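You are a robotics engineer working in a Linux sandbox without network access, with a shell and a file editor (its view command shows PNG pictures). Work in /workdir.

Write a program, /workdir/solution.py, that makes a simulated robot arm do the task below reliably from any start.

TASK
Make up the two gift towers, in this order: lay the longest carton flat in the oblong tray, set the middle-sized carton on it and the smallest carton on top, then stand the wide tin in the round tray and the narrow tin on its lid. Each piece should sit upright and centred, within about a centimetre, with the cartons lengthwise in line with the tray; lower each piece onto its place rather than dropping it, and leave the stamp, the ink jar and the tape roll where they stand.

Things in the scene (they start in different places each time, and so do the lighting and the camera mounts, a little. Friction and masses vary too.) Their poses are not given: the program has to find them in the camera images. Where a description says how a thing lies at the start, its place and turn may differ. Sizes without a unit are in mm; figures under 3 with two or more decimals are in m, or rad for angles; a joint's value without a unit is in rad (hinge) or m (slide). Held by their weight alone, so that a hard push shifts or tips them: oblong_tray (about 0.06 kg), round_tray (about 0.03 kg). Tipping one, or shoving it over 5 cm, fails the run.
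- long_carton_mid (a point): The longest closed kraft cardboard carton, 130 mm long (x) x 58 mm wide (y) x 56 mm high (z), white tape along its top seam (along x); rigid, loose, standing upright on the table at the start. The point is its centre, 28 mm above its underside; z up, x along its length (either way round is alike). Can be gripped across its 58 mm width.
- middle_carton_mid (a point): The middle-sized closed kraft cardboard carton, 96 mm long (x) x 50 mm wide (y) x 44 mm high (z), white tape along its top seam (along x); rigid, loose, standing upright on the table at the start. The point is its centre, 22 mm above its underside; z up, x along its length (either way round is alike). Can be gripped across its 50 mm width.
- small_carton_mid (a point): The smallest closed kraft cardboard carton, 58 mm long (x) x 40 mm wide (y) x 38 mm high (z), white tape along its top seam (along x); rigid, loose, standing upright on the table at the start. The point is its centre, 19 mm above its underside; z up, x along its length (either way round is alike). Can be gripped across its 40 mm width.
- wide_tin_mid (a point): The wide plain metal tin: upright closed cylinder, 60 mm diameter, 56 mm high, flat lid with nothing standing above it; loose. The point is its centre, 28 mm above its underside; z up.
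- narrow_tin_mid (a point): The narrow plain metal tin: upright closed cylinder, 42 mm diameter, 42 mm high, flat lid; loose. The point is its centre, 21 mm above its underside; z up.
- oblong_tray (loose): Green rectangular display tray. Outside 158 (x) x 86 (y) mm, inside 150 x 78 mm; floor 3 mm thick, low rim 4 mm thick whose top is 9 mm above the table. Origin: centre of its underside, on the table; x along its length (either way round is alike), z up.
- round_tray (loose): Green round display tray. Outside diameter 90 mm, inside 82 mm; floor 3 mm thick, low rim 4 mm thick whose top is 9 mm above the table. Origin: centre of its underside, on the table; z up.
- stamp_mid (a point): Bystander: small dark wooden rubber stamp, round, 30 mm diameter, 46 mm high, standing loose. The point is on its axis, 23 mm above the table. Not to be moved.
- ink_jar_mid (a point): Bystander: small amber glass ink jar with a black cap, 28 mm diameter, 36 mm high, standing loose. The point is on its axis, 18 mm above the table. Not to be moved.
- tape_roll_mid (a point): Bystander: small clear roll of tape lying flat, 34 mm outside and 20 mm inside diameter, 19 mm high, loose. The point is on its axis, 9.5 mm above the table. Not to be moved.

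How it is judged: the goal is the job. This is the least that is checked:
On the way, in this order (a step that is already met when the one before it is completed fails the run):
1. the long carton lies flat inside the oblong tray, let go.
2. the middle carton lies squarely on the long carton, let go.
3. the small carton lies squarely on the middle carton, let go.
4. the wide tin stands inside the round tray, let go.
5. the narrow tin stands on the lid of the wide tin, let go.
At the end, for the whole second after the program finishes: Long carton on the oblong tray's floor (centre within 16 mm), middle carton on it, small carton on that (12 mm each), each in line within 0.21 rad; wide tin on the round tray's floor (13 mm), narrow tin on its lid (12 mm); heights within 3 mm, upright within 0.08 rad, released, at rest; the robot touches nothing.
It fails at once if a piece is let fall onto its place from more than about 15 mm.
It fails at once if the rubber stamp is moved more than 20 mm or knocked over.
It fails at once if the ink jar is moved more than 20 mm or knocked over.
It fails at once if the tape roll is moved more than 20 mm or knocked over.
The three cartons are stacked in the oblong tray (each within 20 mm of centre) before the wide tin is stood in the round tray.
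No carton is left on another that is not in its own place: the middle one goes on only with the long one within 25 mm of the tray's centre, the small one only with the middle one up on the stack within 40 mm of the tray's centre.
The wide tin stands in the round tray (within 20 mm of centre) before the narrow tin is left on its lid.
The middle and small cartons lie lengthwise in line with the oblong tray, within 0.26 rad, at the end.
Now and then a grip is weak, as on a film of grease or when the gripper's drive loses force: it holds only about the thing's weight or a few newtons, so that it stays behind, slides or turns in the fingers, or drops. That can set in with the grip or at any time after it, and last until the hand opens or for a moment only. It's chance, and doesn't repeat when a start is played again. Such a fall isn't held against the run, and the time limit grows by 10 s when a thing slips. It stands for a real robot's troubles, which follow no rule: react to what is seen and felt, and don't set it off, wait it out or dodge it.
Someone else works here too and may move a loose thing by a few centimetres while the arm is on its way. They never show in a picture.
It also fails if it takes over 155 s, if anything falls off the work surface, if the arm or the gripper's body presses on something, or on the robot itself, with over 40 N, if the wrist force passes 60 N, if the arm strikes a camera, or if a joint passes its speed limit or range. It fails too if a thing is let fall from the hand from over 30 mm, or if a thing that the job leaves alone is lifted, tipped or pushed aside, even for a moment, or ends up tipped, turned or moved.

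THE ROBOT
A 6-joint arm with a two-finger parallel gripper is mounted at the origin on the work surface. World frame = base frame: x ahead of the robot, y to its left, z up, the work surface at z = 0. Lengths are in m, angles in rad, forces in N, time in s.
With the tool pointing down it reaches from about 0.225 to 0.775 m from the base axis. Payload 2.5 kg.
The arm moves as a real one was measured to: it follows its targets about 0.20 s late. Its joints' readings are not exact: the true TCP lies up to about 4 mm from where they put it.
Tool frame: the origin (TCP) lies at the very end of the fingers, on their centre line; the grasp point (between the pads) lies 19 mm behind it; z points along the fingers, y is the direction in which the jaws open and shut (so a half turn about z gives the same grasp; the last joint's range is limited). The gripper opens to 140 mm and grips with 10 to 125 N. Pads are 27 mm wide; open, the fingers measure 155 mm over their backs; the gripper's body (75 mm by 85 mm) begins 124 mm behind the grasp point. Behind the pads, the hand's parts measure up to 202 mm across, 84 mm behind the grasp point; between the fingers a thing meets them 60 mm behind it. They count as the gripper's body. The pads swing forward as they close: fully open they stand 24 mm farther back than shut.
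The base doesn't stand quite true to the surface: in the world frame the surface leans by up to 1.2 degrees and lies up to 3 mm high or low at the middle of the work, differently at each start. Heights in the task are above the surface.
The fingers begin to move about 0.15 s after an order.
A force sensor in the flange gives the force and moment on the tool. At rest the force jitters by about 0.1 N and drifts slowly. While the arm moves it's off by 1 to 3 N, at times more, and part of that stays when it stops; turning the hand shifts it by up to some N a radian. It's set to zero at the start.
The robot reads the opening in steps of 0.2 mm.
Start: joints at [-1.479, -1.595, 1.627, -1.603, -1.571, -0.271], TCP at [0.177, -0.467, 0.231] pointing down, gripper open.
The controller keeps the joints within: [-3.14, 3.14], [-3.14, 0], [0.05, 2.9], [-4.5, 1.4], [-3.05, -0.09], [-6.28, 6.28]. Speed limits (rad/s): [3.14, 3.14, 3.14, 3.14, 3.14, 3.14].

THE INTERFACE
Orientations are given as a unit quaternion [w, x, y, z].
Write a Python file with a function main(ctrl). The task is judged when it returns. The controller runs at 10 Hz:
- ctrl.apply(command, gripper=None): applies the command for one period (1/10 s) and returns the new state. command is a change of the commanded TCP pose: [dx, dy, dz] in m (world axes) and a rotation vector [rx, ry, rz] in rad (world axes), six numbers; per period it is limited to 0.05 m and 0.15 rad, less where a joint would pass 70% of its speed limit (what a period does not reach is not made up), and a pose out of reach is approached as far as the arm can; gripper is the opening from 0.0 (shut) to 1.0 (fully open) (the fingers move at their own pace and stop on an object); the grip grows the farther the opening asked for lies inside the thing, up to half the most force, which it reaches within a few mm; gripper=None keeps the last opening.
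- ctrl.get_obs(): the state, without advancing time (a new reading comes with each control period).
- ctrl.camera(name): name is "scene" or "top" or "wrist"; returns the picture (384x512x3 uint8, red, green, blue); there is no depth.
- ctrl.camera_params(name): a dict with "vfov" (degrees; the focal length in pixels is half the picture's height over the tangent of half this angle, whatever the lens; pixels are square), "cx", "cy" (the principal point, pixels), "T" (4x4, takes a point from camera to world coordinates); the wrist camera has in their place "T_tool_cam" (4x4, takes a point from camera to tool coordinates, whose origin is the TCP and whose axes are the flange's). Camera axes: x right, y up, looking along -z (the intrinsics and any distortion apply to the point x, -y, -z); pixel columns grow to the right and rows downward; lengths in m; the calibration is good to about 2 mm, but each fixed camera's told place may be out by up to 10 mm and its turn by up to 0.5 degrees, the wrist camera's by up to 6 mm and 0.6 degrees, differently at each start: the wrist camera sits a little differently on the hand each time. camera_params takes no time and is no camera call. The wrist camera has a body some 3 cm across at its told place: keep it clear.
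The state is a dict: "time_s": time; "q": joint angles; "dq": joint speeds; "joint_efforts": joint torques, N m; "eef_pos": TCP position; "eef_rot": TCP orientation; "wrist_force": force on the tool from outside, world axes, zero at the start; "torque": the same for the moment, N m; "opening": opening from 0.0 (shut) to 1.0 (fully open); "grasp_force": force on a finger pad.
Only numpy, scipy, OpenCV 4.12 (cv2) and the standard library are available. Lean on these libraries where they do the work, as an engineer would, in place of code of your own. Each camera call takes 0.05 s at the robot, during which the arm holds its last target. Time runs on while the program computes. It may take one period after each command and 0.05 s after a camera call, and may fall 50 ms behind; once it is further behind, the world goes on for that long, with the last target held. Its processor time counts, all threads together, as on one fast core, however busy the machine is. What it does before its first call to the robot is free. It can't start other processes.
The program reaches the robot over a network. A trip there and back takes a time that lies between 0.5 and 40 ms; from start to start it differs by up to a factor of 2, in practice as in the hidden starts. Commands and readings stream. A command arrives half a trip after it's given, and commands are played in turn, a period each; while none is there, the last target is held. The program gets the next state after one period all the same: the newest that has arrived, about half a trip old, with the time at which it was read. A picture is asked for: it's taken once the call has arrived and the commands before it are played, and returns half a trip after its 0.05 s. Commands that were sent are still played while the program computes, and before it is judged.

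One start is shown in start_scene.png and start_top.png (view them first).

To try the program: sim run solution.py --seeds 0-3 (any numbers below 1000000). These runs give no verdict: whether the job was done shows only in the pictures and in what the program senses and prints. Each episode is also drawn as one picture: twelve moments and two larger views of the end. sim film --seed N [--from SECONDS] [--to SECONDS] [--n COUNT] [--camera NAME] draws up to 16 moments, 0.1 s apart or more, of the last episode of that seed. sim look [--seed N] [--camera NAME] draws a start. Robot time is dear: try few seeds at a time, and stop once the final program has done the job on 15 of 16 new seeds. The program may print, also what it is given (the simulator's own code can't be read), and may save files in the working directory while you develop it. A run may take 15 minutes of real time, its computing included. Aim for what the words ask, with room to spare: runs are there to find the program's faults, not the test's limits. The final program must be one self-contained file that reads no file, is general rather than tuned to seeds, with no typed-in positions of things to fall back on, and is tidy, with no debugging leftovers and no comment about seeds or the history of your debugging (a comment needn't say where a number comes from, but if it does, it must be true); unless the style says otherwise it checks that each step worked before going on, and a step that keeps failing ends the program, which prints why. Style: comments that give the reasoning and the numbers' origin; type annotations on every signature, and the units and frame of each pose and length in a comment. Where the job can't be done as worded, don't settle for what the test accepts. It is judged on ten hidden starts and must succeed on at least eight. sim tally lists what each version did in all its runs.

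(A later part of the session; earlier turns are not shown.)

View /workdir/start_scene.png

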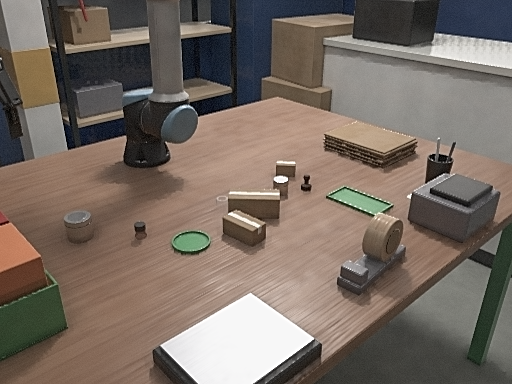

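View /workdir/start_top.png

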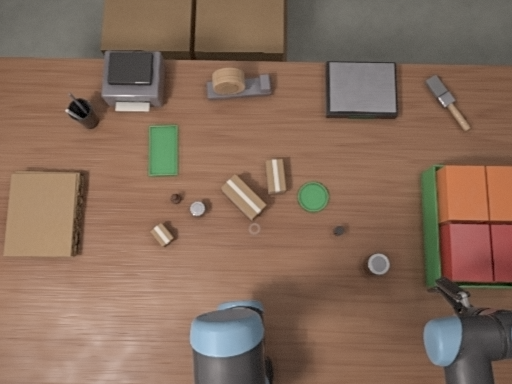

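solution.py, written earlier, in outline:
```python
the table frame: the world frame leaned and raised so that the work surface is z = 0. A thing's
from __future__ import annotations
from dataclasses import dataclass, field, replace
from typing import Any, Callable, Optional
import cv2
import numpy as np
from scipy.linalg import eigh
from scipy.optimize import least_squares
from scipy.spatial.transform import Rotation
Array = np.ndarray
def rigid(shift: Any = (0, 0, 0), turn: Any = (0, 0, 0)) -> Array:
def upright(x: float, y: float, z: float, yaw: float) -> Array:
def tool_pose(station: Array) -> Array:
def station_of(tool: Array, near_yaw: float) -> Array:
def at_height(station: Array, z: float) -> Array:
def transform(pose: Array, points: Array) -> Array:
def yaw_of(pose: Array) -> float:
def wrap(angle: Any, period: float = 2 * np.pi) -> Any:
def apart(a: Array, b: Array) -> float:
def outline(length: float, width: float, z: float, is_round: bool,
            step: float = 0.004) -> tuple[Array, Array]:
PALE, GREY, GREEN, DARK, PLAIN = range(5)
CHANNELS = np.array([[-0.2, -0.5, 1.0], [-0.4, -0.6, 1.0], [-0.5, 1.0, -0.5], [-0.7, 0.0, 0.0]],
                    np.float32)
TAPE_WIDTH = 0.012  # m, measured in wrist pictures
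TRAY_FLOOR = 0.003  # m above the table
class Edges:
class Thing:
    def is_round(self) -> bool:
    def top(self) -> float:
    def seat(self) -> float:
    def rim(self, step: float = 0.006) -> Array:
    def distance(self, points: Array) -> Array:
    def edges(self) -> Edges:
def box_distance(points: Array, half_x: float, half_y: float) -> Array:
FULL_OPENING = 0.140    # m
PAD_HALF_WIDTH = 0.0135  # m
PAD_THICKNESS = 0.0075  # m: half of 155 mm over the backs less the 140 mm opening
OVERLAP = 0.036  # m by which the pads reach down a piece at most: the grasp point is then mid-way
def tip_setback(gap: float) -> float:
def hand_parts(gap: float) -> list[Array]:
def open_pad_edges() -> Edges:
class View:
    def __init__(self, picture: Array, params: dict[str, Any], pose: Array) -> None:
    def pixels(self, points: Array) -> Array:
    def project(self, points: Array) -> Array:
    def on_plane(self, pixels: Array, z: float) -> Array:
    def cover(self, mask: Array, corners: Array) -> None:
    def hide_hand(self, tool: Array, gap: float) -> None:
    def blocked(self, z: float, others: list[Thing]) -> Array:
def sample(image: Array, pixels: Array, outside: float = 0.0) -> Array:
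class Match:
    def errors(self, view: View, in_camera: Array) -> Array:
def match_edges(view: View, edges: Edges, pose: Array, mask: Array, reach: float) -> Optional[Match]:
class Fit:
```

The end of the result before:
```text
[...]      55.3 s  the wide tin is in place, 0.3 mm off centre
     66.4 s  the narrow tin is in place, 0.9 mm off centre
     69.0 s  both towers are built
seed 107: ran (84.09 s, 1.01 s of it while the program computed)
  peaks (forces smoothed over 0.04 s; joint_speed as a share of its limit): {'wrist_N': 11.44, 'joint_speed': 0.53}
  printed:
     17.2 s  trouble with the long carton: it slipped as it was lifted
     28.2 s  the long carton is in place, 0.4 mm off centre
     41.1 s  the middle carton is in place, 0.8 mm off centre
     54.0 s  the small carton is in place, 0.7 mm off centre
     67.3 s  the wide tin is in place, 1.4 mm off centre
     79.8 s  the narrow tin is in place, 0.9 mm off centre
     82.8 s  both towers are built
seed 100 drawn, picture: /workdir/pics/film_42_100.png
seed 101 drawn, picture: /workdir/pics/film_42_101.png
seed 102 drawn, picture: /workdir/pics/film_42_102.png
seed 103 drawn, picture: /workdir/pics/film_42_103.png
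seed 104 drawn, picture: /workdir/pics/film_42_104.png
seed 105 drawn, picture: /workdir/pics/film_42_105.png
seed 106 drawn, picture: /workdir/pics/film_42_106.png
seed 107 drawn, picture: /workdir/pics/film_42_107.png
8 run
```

```bash
cd /workdir; sim run solution.py --seeds 108-115; sim tally | tail -8; python3 - <<'E'
import cv2,glob,numpy as np
for k,S in enumerate((range(100,108),range(108,116))):
    T=[]
    for s in S:
        im=cv2.imread(glob.glob(f'pics/film_*_{s}.png')[0])
        a=cv2.resize(im[450+40:675-30,50:300],(500,310),interpolation=cv2.INTER_CUBIC); b=cv2.resize(im[450+40:675-30,950:1200],(500,310),interpolation=cv2.INTER_CUBIC)
        f=cv2.resize(im[40:195,50:300],(500,310),interpolation=cv2.INTER_CUBIC)
        cv2.putText(f,str(s),(5,25),0,.8,(0,255,255),2); T.append(np.hstack([f,b]))
    cv2.imwrite(f'dev/end{k}.png',np.vstack([np.hstack(T[i:i+2]) for i in range(0,8,2)]))
E
```

View /workdir/dev/end0.png

View /workdir/dev/end1.png

```text
seed 108: ran (81.21 s, 1.17 s of it while the program computed)
  peaks (forces smoothed over 0.04 s; joint_speed as a share of its limit): {'wrist_N': 13.45, 'joint_speed': 0.4}; upsets: ['long_carton was moved 27 mm at 7.4 s']
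  printed:
      8.4 s  the long carton is 28 mm from where it was
     21.6 s  the long carton is in place, 0.6 mm off centre
     33.8 s  the middle carton is in place, 2.1 mm off centre
     39.6 s  trouble with the small carton: it fell from the fingers
     51.6 s  the small carton is in place, 0.6 mm off centre
     65.3 s  the wide tin is in place, 0.8 mm off centre
     77.5 s  the narrow tin is in place, 0.2 mm off centre
     79.9 s  both towers are built
seed 109: ran (82.03 s, 1.08 s of it while the program computed)
  peaks (forces smoothed over 0.04 s; joint_speed as a share of its limit): {'wrist_N': 10.17, 'joint_speed': 0.46}
  printed:
     19.2 s  the long carton is in place, 0.3 mm off centre
     34.6 s  the middle carton is in place, 0.2 mm off centre
     47.5 s  the small carton is in place, 0.6 mm off centre
     61.2 s  the wide tin is in place, 0.6 mm off centre
     77.5 s  the narrow tin is in place, 0.5 mm off centre
     80.7 s  both towers are built
seed 110: ran (85.06 s, 1.09 s of it while the program computed)
  peaks (forces smoothed over 0.04 s; joint_speed as a share of its limit): {'wrist_N': 14.7, 'joint_speed': 0.37}
  printed:
     17.2 s  trouble with the long carton: it slipped as it was lifted
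     30.1 s  the long carton is in place, 0.5 mm off centre
     41.4 s  the middle carton is in place, 0.4 mm off centre
     56.5 s  the small carton is in place, 0.0 mm off centre
     68.2 s  the wide tin is in place, 0.3 mm off centre
     81.6 s  the narrow tin is in place, 0.6 mm off centre
     83.7 s  both towers are built
seed 111: ran (89.13 s, 1.16 s of it while the program computed)
  peaks (forces smoothed over 0.04 s; joint_speed as a share of its limit): {'wrist_N': 11.92, 'joint_speed': 0.27}
  printed:
     22.6 s  the long carton is in place, 1.7 mm off centre
     33.6 s  trouble with the middle carton: it slipped as it was lifted
     46.3 s  the middle carton is in place, 0.5 mm off centre
     58.4 s  the small carton is in place, 0.8 mm off centre
     70.0 s  the wide tin is in place, 0.1 mm off centre
     85.1 s  the narrow tin is in place, 1.4 mm off centre
     87.8 s  both towers are built
seed 112: ran (77.13 s, 1.18 s of it while the program computed)
  peaks (forces smoothed over 0.04 s; joint_speed as a share of its limit): {'wrist_N': 9.58, 'joint_speed': 0.4}
  printed:
     19.4 s  the long carton is in place, 0.8 mm off centre
     32.0 s  the middle carton is in place, 0.2 mm off centre
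     46.9 s  the small carton is in place, 1.3 mm off centre
     60.1 s  the wide tin is in place, 0.8 mm off centre
     73.5 s  the narrow tin is in place, 0.1 mm off centre
     75.8 s  both towers are built
seed 113: ran (76.77 s, 1.01 s of it while the program computed)
  peaks (forces smoothed over 0.04 s; joint_speed as a share of its limit): {'wrist_N': 15.34, 'joint_speed': 0.35}
  printed:
     20.1 s  the long carton is in place, 0.5 mm off centre
     36.0 s  the middle carton is in place, 0.6 mm off centre
     47.5 s  the small carton is in place, 0.7 mm off centre
     60.0 s  the wide tin is in place, 0.1 mm off centre
     72.9 s  the narrow tin is in place, 0.3 mm off centre
     75.5 s  both towers are built
seed 114: ran (74.23 s, 1.09 s of it while the program computed)
  peaks (forces smoothed over 0.04 s; joint_speed as a share of its limit): {'wrist_N': 14.92, 'joint_speed': 0.4}
  printed:
     19.4 s  the long carton is in place, 1.4 mm off centre
     32.4 s  the middle carton is in place, 0.5 mm off centre
     44.5 s  the small carton is in place, 0.6 mm off centre
     58.3 s  the wide tin is in place, 0.7 mm off centre
     70.5 s  the narrow tin is in place, 0.6 mm off centre
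     72.9 s  both towers are built
seed 115: ran (79.8 s, 1.04 s of it while the program computed)
  peaks (forces smoothed over 0.04 s; joint_speed as a share of its limit): {'wrist_N': 18.63, 'joint_speed': 0.41}
  printed:
     19.6 s  the long carton is in place, 0.7 mm off centre
     31.7 s  the middle carton is in place, 0.2 mm off centre
     38.3 s  trouble with the small carton: it fell from the fingers
     51.0 s  the small carton is in place, 1.4 mm off centre
     63.8 s  the wide tin is in place, 0.5 mm off centre
     76.1 s  the narrow tin is in place, 0.6 mm off centre
     78.5 s  both towers are built
seed 108 drawn, picture: /workdir/pics/film_50_108.png
seed 109 drawn, picture: /workdir/pics/film_50_109.png
seed 110 drawn, picture: /workdir/pics/film_50_110.png
seed 111 drawn, picture: /workdir/pics/film_50_111.png
seed 112 drawn, picture: /workdir/pics/film_50_112.png
seed 113 drawn, picture: /workdir/pics/film_50_113.png
seed 114 drawn, picture: /workdir/pics/film_50_114.png
seed 115 drawn, picture: /workdir/pics/film_50_115.png
8 run
version 9, dev/f31.py: 1 runs, on seeds 31; peak wrist force 16 N, highest fall 0 mm, largest shift of a thing to be left alone 0 mm
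version 10, dev/f32.py: 1 runs, on seeds 32; peak wrist force 10 N, highest fall 647 mm, largest shift of a thing to be left alone 0 mm
version 11, dev/f30.py: 1 runs, on seeds 30; peak wrist force 21 N, highest fall 1 mm, largest shift of a thing to be left alone 0 mm
version 12, dev/f33.py: 1 runs, on seeds 33; peak wrist force 17 N, highest fall 38 mm, largest shift of a thing to be left alone 0 mm
version 13, dev/f30.py: 1 runs, on seeds 30; peak wrist force 14 N, highest fall 0 mm, largest shift of a thing to be left alone 0 mm
version 14, dev/dbg.py: 4 runs, on seeds 40-43; peak wrist force 13 N, highest fall 0 mm, largest shift of a thing to be left alone 0 mm
version 15, dev/f30.py: 1 runs, on seeds 30; peak wrist force 17 N, highest fall 1 mm, largest shift of a thing to be left alone 0 mm
version 16, solution.py as it stands: 16 runs, on seeds 100-115; peak wrist force 24 N, highest fall 0 mm, largest shift of a thing to be left alone 0 mm
```

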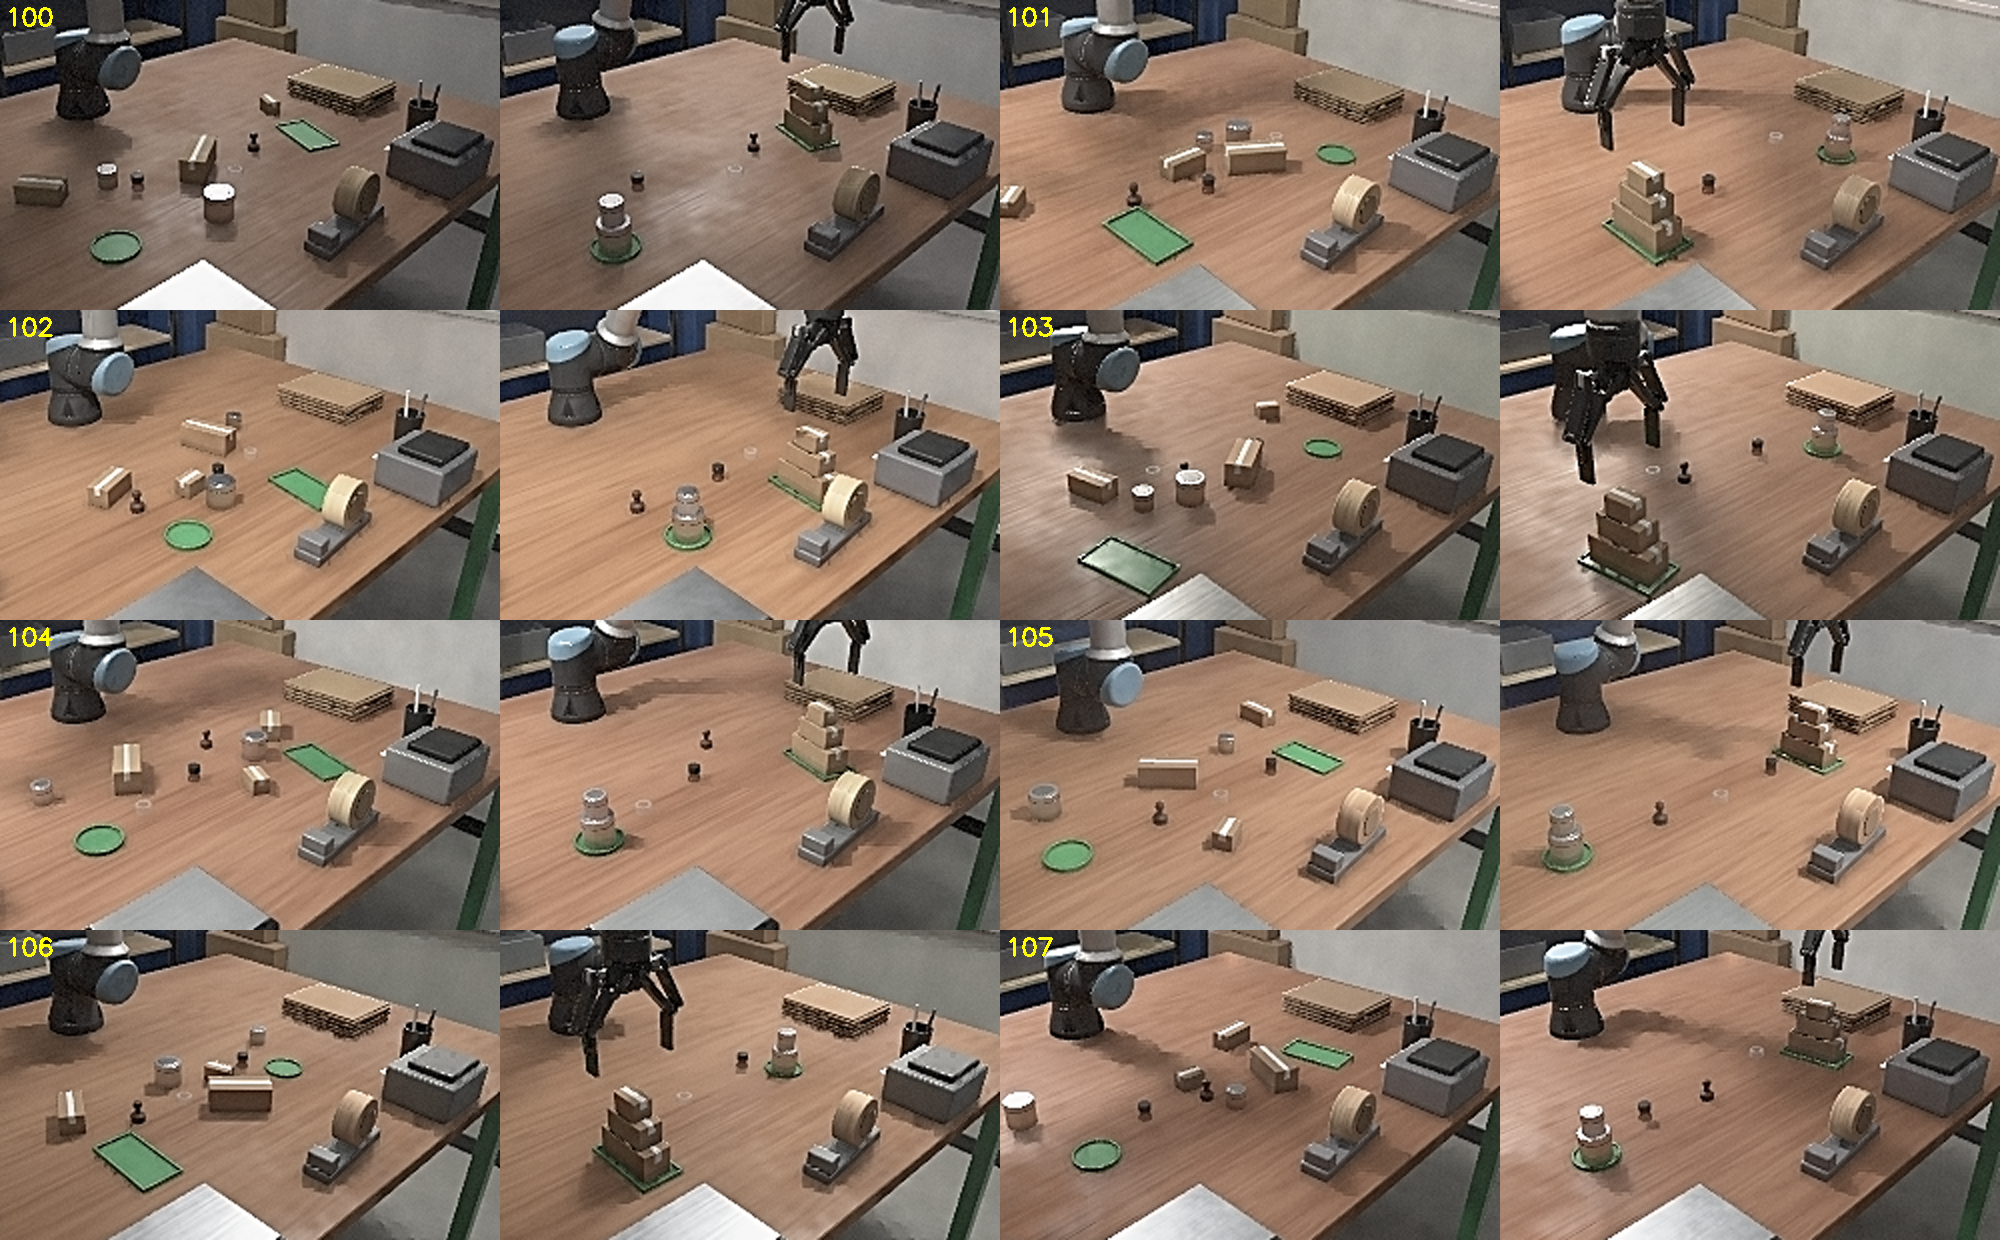

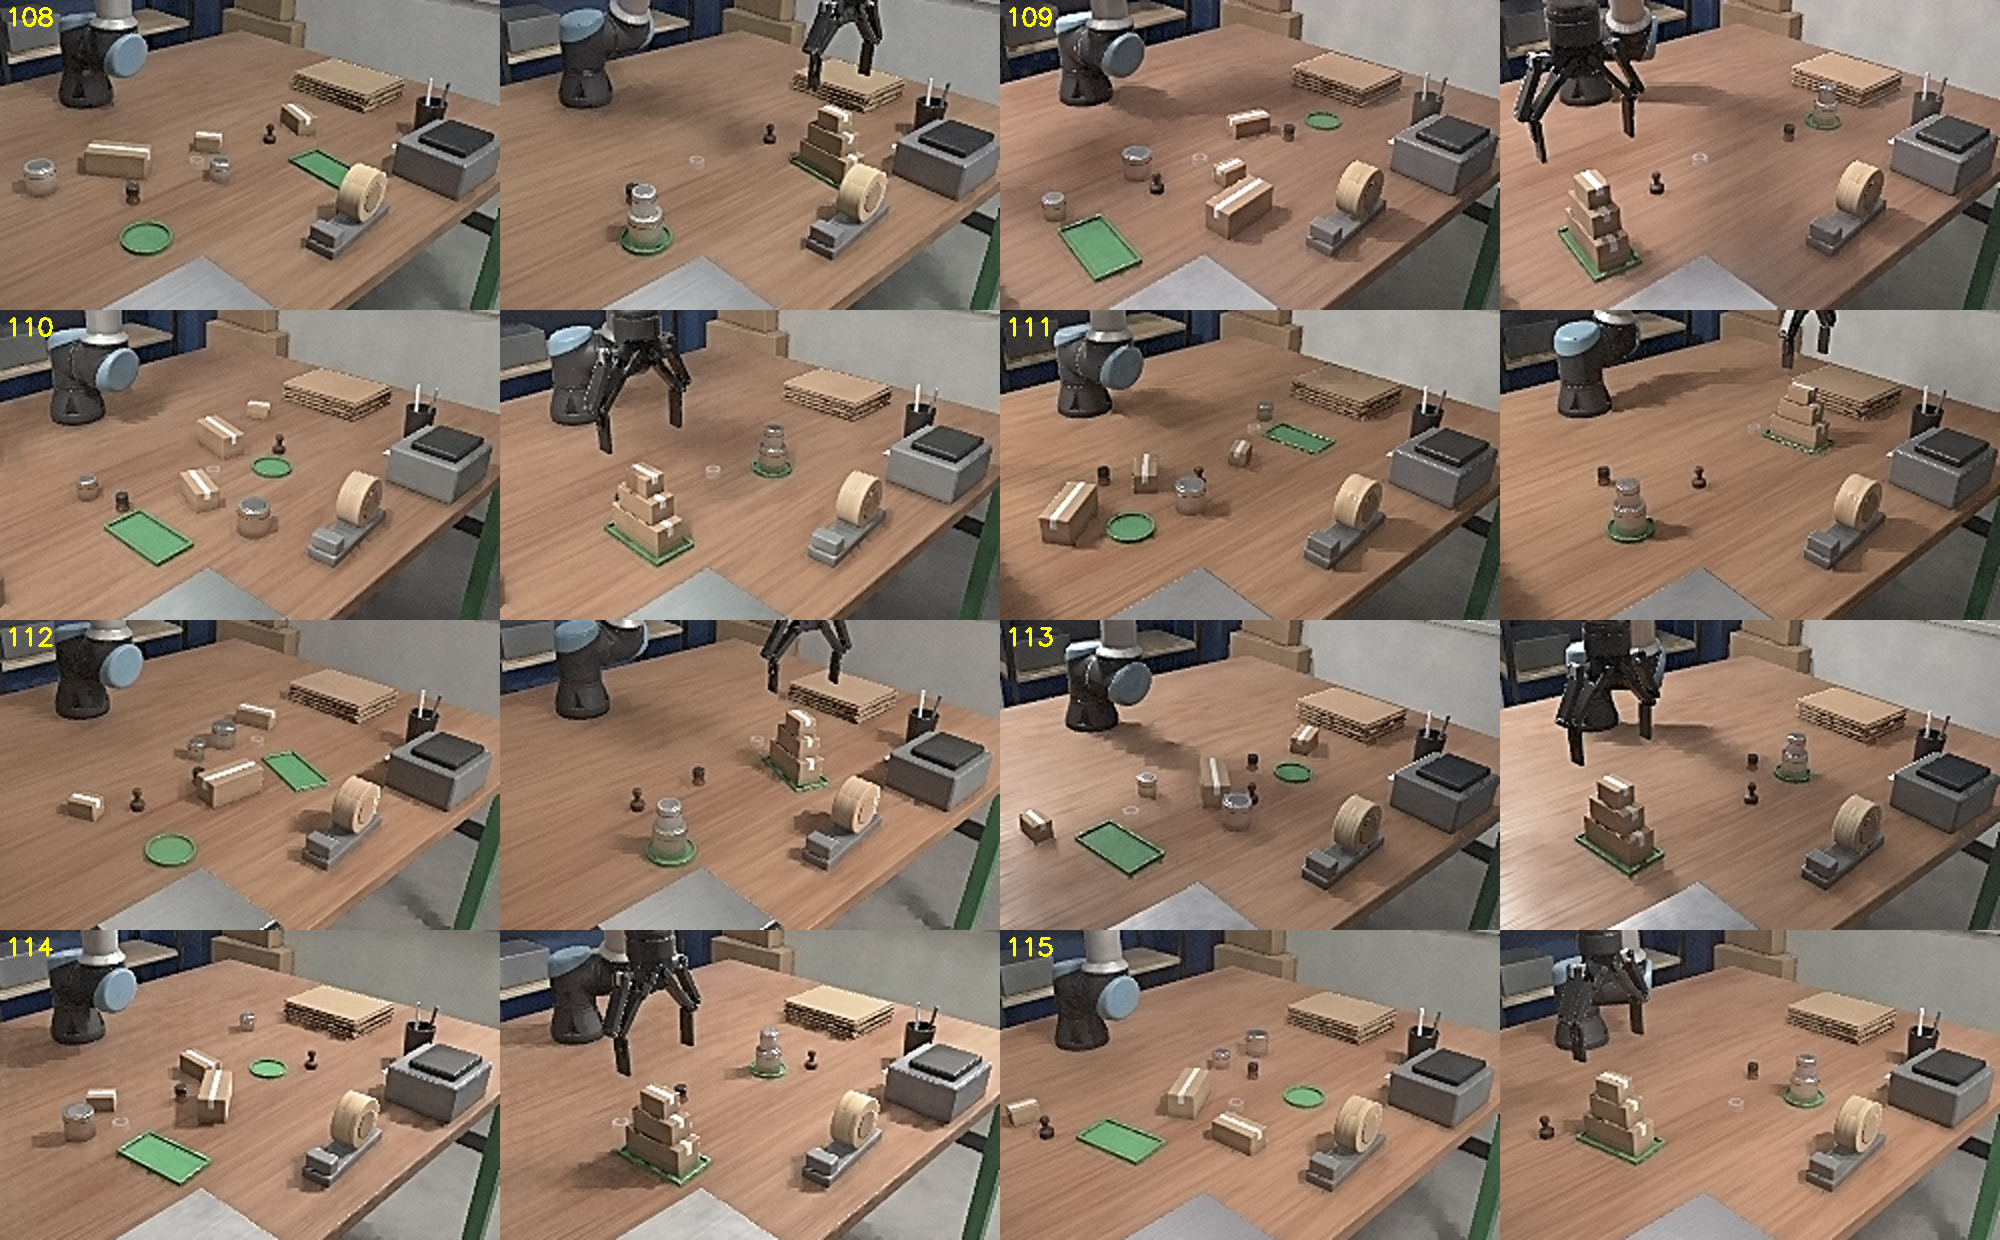

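```bash
cd /workdir; sim tally; grep -niE "seed|debug|DBG|open\(|pickle|TODO" solution.py; python3 - <<'E'
import ast,collections,re
src=open('solution.py').read(); t=ast.parse(src)
fs=[n for n in ast.walk(t) if isinstance(n,ast.FunctionDef)]
print('unannotated',[f.name for f in fs if f.returns is None or any(a.annotation is None and a.arg!='self' for a in f.args.args)])
print('dups',[k for k,v in collections.Counter(f.name for f in fs).items() if v>1])
print('unused',[f.name for f in fs if len(re.findall(r'\b'+f.name+r'\b',src))<2])
E
```

```text
versions 1-4: 9 runs
version 5, dev/dbg.py: 6 runs, on seeds 12-17; peak wrist force 47 N, highest fall 3 mm, largest shift of a thing to be left alone 7 mm
version 6, dev/probe2.py: 1 runs, on seeds 15; peak wrist force 46 N, highest fall 0 mm, largest shift of a thing to be left alone 0 mm
version 7, dev/dbg.py: 7 runs, on seeds 15,18-23; peak wrist force 16 N, highest fall 0 mm, largest shift of a thing to be left alone 0 mm
version 8, dev/f30.py: 1 runs, on seeds 30; peak wrist force 14 N, highest fall 0 mm, largest shift of a thing to be left alone 0 mm
version 9, dev/f31.py: 1 runs, on seeds 31; peak wrist force 16 N, highest fall 0 mm, largest shift of a thing to be left alone 0 mm
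version 10, dev/f32.py: 1 runs, on seeds 32; peak wrist force 10 N, highest fall 647 mm, largest shift of a thing to be left alone 0 mm
version 11, dev/f30.py: 1 runs, on seeds 30; peak wrist force 21 N, highest fall 1 mm, largest shift of a thing to be left alone 0 mm
version 12, dev/f33.py: 1 runs, on seeds 33; peak wrist force 17 N, highest fall 38 mm, largest shift of a thing to be left alone 0 mm
version 13, dev/f30.py: 1 runs, on seeds 30; peak wrist force 14 N, highest fall 0 mm, largest shift of a thing to be left alone 0 mm
version 14, dev/dbg.py: 4 runs, on seeds 40-43; peak wrist force 13 N, highest fall 0 mm, largest shift of a thing to be left alone 0 mm
version 15, dev/f30.py: 1 runs, on seeds 30; peak wrist force 17 N, highest fall 1 mm, largest shift of a thing to be left alone 0 mm
version 16, solution.py as it stands: 16 runs, on seeds 100-115; peak wrist force 24 N, highest fall 0 mm, largest shift of a thing to be left alone 0 mm
unannotated []
dups ['__init__', 'residuals']
unused ['main']
```

```bash
cd /workdir; cat > dev/t6.py <<'E'
import sys,pickle; sys.path.insert(0,'.')
from solution import *
import __main__
for f,V,T in pickle.load(open('dev/cache.pk','rb')):
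    if not '20844000'<=f[6:14]<='20915603': continue
    B=find_bystanders(V,T); L=pickle.load(open(f,'rb')); best=(9,)
    for r in L['log']:
        st=r[1:5].copy(); st[:3]=r[6:9]
        for b in B:
            d=hand_clearance(st,r[12],[b])
            if r[13]>20:
                p=min(T[:5],key=lambda t:abs(t.width-.002-r[12])+(.01 if (t.kind=='tin')!=(r[0]>55) else 0))
                if st[2]-max(.012,p.height-.036)<b.top: d=min(d,p.distance(seen_from(st,b)).min())
            if d<best[0]: best=(round(float(d),4),round(r[0],1),b.name)
    print(f,best)
E
python3 dev/t6.py; sim run solution.py --seeds 17; sim tally | tail -1
```

```text
dev/r_20844000.pkl (0.0274, np.float64(11.7), 'stamp or jar')
dev/r_20848553.pkl (0.0212, np.float64(68.3), 'stamp or jar')
dev/r_20860508.pkl (0.0353, np.float64(11.6), 'tape roll')
dev/r_20863955.pkl (0.0167, np.float64(15.2), 'stamp or jar')
dev/r_20910225.pkl (0.0353, np.float64(70.7), 'stamp or jar')
dev/r_20915603.pkl (-0.0037, np.float64(46.5), 'stamp or jar')
seed 17: ran (79.91 s, 1.15 s of it while the program computed)
  peaks (forces smoothed over 0.04 s; joint_speed as a share of its limit): {'wrist_N': 14.6, 'joint_speed': 0.45}
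  printed:
     22.5 s  the long carton is in place, 1.5 mm off centre
     35.1 s  the middle carton is in place, 0.1 mm off centre
     47.7 s  the small carton is in place, 0.6 mm off centre
     60.5 s  the wide tin is in place, 1.4 mm off centre
     75.9 s  the narrow tin is in place, 1.8 mm off centre
     78.6 s  both towers are built
seed 17 drawn, picture: /workdir/pics/film_51_17.png
1 run
version 16, solution.py as it stands: 17 runs, on seeds 17,100-115; peak wrist force 24 N, highest fall 0 mm, largest shift of a thing to be left alone 0 mm
```

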